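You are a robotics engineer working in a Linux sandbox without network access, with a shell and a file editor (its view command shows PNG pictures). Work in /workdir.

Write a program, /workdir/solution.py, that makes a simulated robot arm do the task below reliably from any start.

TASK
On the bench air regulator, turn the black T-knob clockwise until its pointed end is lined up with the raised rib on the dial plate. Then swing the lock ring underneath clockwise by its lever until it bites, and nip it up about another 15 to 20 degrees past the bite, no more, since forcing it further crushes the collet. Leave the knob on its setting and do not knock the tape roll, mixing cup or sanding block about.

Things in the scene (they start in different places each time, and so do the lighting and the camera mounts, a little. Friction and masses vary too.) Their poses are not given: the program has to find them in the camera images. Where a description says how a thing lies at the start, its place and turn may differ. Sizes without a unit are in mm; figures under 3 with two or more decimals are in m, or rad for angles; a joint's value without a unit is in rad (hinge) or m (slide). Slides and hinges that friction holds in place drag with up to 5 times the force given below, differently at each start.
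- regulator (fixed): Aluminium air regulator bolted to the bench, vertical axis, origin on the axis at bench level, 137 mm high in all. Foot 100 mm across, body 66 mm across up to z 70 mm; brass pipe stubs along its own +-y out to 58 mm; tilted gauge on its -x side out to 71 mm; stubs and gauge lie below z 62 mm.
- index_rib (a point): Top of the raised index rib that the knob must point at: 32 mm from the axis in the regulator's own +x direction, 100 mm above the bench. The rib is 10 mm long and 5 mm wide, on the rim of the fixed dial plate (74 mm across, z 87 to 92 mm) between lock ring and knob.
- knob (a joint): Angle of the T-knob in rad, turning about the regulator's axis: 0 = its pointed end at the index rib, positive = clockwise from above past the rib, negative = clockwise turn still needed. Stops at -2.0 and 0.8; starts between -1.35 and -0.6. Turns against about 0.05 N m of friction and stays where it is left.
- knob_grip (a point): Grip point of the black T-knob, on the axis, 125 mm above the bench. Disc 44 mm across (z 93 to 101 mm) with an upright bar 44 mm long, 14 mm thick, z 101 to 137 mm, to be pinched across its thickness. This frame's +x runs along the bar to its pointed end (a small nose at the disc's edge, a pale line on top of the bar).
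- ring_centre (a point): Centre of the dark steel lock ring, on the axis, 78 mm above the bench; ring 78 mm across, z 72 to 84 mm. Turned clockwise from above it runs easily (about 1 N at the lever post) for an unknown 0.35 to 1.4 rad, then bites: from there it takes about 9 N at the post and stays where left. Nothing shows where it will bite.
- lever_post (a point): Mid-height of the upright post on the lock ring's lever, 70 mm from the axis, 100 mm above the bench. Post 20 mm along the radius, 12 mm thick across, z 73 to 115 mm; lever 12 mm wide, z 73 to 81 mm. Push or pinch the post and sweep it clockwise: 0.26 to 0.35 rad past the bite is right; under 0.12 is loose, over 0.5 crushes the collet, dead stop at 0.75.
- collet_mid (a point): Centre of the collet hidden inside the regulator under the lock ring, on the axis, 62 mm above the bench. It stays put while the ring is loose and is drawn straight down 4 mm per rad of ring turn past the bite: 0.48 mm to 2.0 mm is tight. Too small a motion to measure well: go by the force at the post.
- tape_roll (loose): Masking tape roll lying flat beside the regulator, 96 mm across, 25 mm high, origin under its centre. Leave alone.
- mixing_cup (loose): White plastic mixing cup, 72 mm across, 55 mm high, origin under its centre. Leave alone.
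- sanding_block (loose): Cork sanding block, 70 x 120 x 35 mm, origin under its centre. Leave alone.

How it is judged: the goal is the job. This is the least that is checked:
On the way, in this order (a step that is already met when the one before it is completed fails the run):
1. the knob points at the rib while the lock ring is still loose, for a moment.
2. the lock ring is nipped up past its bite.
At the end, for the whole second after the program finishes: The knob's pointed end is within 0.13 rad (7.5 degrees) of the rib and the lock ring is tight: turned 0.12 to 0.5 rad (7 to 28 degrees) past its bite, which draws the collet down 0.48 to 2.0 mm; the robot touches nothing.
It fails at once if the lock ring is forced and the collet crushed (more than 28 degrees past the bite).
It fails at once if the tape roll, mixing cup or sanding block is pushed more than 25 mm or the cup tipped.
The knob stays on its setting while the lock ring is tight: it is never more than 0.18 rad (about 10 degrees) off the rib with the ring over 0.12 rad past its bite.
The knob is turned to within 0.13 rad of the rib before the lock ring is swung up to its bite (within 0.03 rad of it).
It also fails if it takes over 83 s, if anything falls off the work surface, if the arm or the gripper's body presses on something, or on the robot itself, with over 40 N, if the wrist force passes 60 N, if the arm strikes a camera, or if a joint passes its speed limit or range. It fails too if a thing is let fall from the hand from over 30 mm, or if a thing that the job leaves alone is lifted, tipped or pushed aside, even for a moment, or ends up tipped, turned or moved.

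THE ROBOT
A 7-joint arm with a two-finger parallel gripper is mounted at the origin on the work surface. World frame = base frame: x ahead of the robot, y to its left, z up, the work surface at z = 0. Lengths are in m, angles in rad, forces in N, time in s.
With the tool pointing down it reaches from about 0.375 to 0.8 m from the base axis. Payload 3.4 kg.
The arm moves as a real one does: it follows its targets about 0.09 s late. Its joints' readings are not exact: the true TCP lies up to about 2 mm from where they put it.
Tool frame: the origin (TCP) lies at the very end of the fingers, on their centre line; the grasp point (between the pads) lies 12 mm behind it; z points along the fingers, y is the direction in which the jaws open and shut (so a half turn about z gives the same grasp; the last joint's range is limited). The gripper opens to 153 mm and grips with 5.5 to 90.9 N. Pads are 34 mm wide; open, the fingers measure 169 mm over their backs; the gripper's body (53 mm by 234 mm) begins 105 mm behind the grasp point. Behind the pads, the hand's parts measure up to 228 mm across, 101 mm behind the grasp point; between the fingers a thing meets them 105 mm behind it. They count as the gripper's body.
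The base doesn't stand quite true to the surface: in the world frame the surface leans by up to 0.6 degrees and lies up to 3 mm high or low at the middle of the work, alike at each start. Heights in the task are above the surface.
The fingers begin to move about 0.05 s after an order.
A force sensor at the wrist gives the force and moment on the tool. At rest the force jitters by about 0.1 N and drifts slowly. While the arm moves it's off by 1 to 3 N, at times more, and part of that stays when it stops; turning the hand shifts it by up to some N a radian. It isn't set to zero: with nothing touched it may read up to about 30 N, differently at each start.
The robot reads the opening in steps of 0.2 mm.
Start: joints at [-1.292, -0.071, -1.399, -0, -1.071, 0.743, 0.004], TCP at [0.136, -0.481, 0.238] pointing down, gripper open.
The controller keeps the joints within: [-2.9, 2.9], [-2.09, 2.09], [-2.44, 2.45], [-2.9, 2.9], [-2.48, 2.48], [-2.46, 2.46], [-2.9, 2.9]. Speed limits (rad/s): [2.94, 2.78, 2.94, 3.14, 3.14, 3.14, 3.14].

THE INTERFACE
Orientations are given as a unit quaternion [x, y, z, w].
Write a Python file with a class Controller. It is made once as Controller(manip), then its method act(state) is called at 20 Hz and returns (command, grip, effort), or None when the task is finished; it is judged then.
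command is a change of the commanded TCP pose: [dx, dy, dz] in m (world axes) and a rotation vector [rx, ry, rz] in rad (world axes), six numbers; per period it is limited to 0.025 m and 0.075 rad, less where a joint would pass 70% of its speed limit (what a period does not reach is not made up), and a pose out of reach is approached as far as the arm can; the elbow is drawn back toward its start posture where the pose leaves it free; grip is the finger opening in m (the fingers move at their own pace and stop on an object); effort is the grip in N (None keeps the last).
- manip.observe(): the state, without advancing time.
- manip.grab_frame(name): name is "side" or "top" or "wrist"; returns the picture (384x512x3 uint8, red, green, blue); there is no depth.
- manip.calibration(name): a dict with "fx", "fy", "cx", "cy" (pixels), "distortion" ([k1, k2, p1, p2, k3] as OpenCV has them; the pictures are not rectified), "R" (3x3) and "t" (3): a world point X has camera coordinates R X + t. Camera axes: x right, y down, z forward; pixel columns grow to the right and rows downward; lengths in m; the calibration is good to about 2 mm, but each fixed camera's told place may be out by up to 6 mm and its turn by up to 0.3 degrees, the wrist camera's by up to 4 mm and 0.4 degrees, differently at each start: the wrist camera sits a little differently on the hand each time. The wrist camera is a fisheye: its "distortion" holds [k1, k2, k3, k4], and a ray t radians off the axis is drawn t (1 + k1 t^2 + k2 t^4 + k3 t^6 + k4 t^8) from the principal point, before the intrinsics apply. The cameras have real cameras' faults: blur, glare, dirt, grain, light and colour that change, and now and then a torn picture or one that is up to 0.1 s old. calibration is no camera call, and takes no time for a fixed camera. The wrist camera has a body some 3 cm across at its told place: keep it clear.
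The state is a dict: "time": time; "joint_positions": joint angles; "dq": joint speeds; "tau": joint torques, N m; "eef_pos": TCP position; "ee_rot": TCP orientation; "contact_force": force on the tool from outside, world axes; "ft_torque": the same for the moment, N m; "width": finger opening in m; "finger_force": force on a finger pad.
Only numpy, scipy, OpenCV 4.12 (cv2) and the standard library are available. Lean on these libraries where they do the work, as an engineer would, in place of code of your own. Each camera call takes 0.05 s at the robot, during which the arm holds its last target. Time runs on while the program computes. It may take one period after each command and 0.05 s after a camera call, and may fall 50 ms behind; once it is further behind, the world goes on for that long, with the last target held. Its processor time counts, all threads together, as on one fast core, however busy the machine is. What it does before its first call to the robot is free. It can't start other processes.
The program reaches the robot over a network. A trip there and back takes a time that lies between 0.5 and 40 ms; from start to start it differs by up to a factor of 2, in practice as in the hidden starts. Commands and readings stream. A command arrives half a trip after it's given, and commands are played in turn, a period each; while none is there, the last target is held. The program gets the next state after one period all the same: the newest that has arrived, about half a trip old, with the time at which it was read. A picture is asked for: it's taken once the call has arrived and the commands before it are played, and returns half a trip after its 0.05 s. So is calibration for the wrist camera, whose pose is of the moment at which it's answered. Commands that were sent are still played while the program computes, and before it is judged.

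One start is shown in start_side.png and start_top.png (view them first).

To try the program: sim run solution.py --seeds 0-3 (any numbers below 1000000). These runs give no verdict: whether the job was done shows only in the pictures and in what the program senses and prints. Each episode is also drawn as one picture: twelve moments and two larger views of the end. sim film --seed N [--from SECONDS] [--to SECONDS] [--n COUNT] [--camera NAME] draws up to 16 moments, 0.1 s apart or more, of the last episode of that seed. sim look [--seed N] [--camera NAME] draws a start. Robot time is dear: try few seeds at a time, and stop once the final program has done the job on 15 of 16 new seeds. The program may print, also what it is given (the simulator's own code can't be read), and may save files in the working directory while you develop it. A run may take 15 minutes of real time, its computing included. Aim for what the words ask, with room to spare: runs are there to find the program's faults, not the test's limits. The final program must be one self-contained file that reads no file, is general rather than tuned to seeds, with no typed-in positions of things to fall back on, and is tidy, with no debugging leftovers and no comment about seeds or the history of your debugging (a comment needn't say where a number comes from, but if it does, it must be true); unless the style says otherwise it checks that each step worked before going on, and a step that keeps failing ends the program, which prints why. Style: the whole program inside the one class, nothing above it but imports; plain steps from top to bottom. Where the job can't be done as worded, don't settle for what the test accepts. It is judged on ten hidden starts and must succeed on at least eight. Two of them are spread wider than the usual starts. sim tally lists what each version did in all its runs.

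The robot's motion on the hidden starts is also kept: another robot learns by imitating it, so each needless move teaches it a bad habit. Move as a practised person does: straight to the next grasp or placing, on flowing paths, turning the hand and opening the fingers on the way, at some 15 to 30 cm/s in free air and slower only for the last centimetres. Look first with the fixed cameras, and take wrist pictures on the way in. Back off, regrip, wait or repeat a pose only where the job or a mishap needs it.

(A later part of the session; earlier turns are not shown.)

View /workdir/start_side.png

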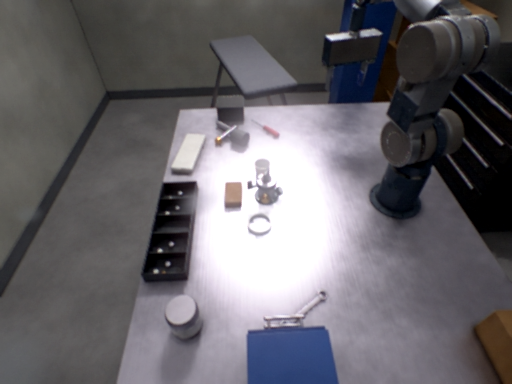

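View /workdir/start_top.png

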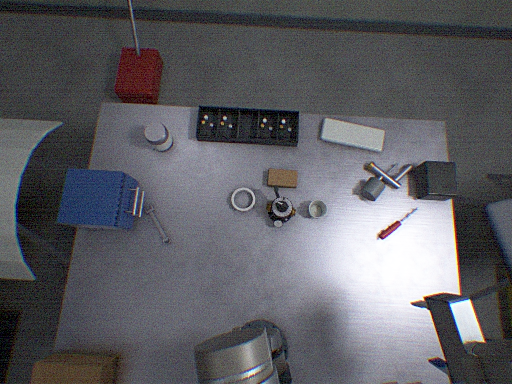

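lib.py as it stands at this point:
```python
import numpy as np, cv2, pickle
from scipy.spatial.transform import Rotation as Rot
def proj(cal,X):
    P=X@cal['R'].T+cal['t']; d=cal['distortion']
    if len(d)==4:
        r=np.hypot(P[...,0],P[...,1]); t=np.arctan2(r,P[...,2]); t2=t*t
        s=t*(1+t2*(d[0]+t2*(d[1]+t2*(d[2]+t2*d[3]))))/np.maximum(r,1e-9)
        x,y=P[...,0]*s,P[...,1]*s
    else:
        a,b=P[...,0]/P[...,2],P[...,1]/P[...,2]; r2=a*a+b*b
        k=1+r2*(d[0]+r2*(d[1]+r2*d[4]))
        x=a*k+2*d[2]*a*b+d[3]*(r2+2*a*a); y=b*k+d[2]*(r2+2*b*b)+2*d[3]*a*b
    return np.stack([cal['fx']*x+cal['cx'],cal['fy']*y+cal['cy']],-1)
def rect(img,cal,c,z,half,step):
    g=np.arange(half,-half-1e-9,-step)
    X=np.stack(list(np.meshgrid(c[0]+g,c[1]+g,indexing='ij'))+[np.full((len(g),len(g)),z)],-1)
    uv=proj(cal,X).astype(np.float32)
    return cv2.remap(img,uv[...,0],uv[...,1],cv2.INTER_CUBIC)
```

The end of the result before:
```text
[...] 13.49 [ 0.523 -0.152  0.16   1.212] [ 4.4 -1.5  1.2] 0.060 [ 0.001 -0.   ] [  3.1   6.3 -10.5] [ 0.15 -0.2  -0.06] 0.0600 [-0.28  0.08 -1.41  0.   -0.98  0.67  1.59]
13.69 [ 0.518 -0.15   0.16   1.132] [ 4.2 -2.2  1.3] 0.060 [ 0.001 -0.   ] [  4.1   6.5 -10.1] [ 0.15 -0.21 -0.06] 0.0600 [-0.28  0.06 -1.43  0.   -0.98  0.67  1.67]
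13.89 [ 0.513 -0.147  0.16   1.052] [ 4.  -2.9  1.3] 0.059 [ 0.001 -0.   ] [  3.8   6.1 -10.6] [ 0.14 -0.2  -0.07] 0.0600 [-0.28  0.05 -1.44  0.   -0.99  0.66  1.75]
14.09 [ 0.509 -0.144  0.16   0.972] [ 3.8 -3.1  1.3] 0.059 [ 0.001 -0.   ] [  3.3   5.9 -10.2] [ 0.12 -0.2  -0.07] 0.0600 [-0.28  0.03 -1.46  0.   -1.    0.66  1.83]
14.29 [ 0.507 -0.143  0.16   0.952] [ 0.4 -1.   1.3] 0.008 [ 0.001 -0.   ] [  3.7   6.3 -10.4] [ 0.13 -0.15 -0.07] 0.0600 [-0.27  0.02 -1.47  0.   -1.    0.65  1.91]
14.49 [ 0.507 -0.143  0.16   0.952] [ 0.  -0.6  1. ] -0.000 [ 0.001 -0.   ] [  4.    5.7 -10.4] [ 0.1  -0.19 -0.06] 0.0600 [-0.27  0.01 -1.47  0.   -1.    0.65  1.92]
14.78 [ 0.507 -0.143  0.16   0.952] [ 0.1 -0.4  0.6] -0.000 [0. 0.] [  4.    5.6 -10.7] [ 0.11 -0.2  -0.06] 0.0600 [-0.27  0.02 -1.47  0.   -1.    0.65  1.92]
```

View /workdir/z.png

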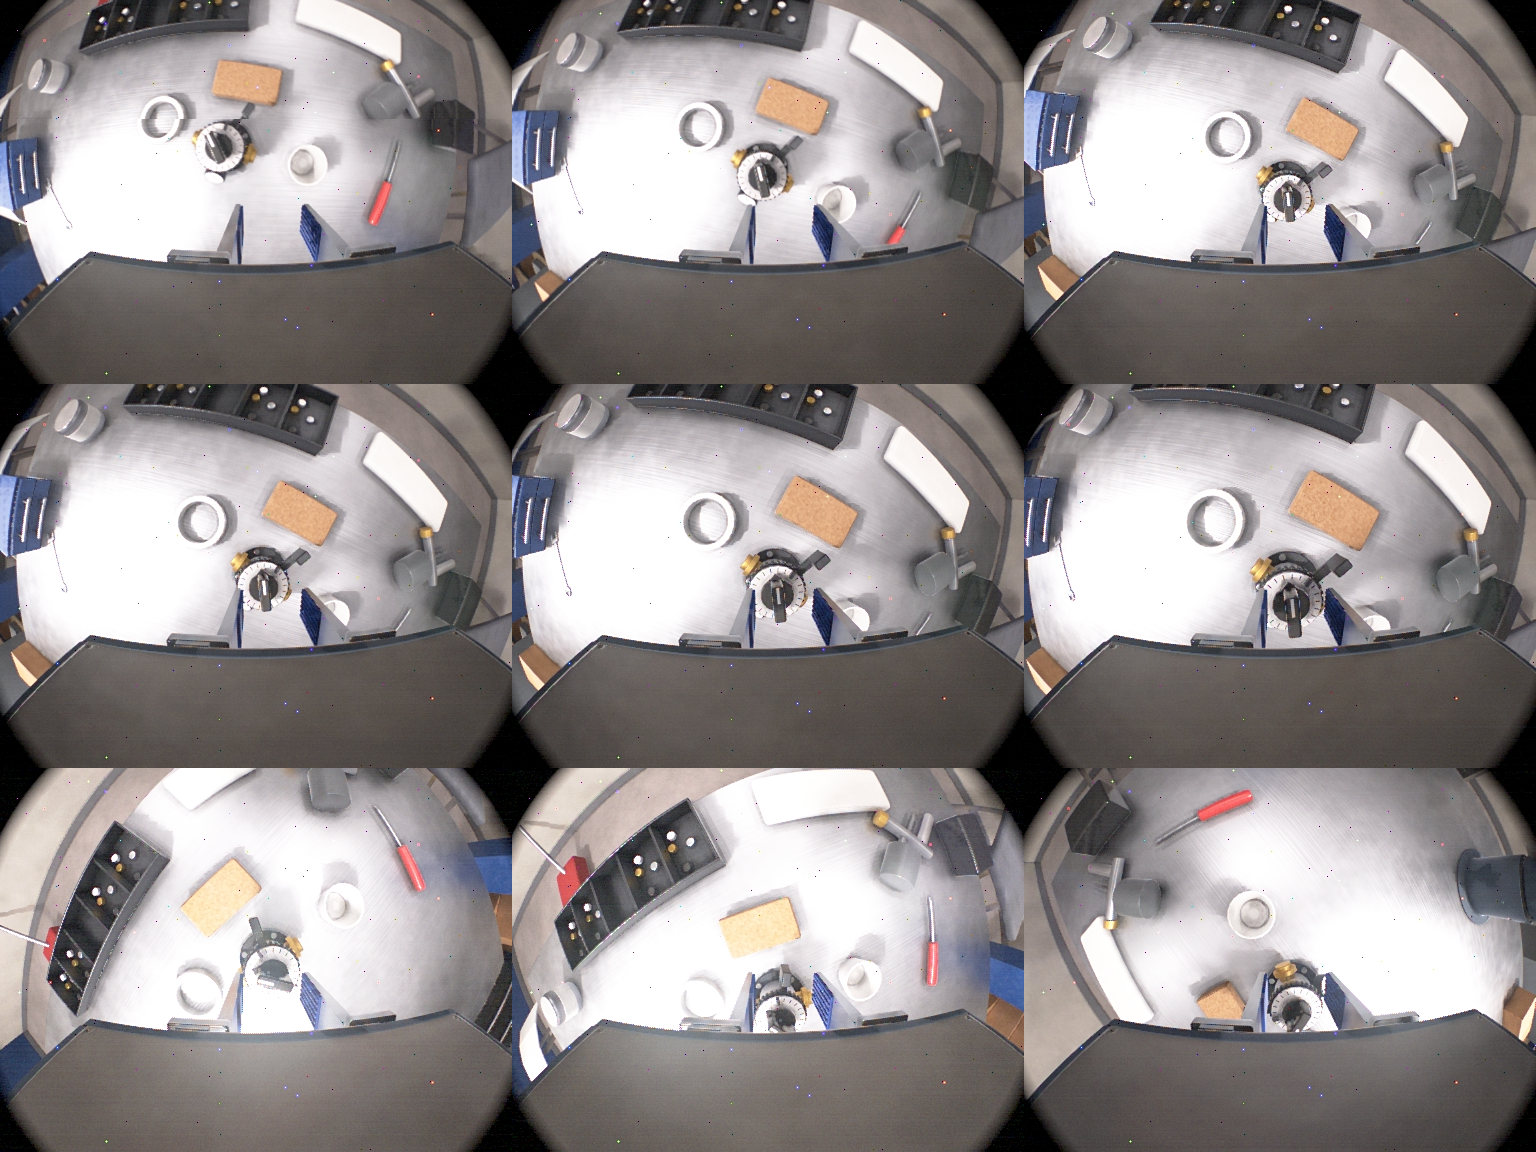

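```bash
cd /workdir; python3 -c "
from lib import *
log,pics=pickle.load(open('data/ex1.pkl','rb'))
A=[];B=[]
for im,c,*_ in pics[1:9]:
    u,v=proj(c,np.array([.548,-.0864,.092])).astype(int)
    A.append(cv2.resize(im[v-65:v+55,u-60:u+60],None,fx=4,fy=4,interpolation=cv2.INTER_CUBIC))
    B.append(rect(im,c,(.548,-.0864),.092,.0958,.0004))
print(A[0].shape,B[0].shape)
cv2.imwrite('z.png',np.vstack([np.hstack(x) for x in (A[:4],B[:4],A[4:],B[4:])])[...,::-1])
"
```

View /workdir/z.png

```text
(480, 480, 3) (480, 480, 3)
```

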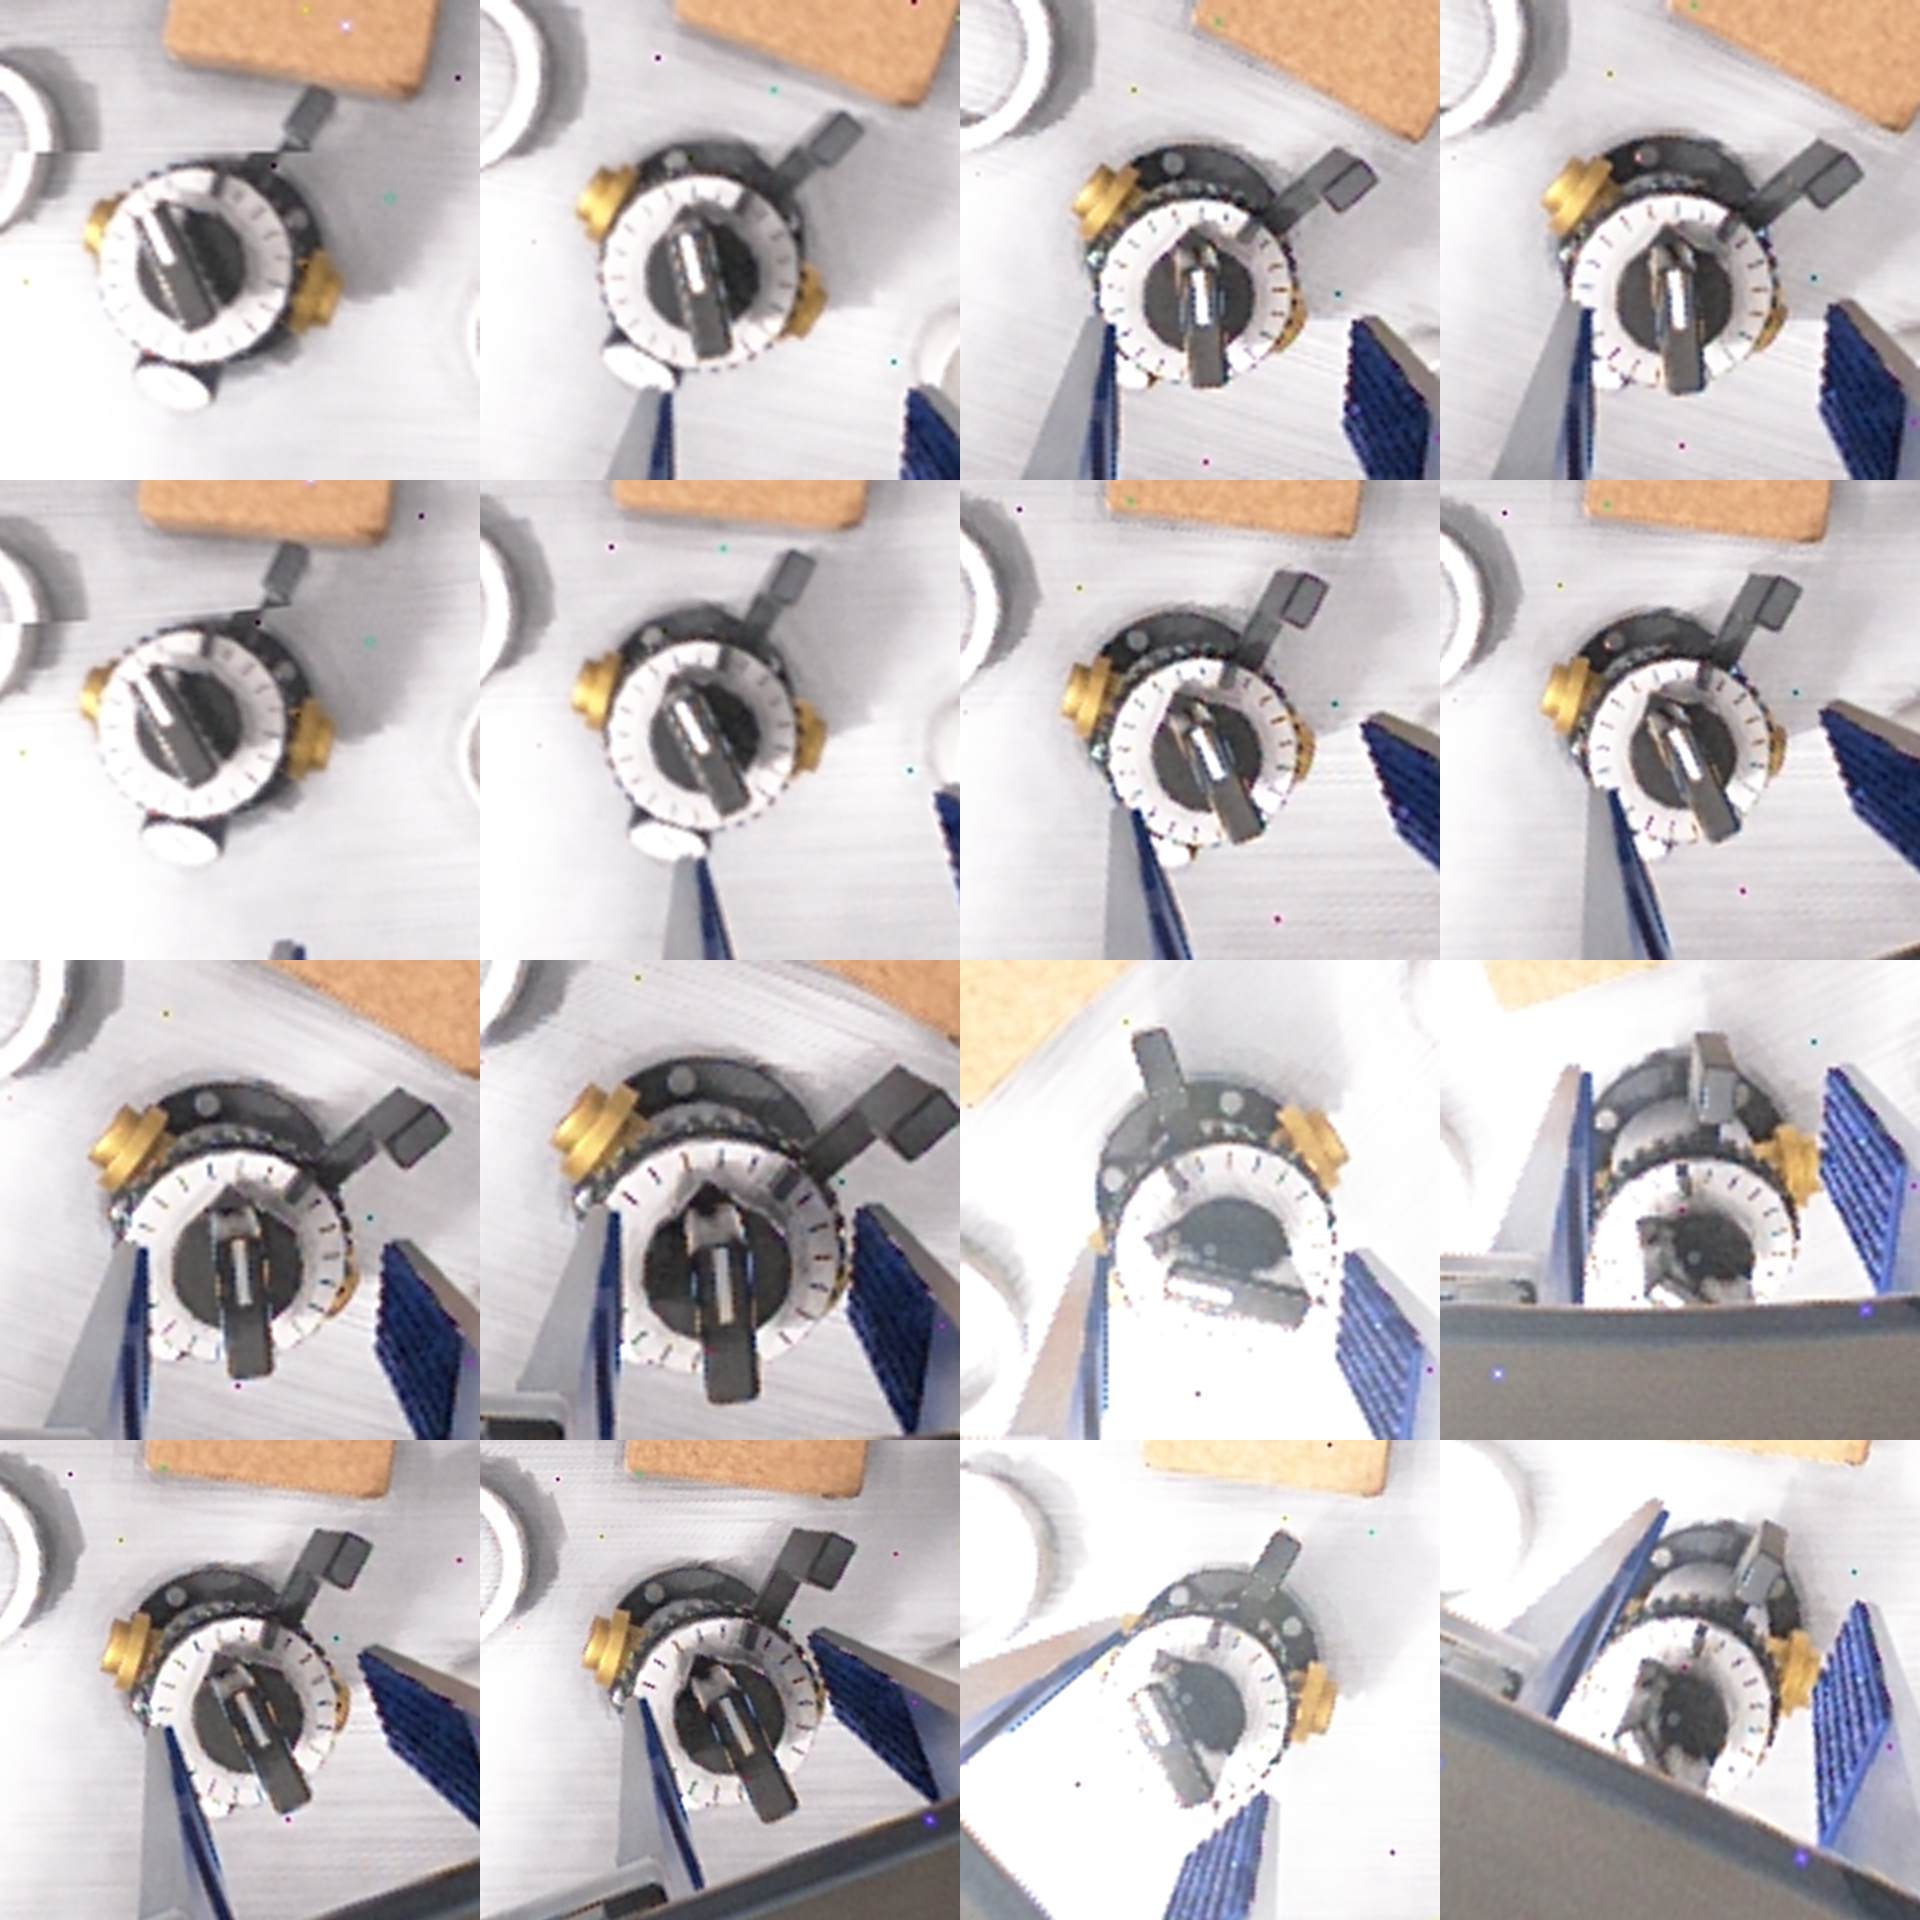

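```bash
cd /workdir; python3 -c "
from lib import *
log,pics=pickle.load(open('data/ex1.pkl','rb'))
B=[]
cx,cy=.548-.0005,-.0864-.001
for k,z in ((6,.092),(6,.101),(6,.137),(2,.092),(2,.05),(4,.115)):
    im,c=pics[k][:2]
    h=.06 if z>.06 and z!=.115 else .09
    r=rect(im,c,(cx,cy),z,h,h/320).copy()
    for q in (.022,.037,.058,.071,.08): cv2.circle(r,(320,320),int(q/h*320),(255,0,0),1)
    cv2.circle(r,(320,320),2,(255,0,0),1)
    B.append(r[:640,:640])
cv2.imwrite('z.png',np.vstack([np.hstack(x) for x in (B[:3],B[3:])])[...,::-1])
"
```

View /workdir/z.png

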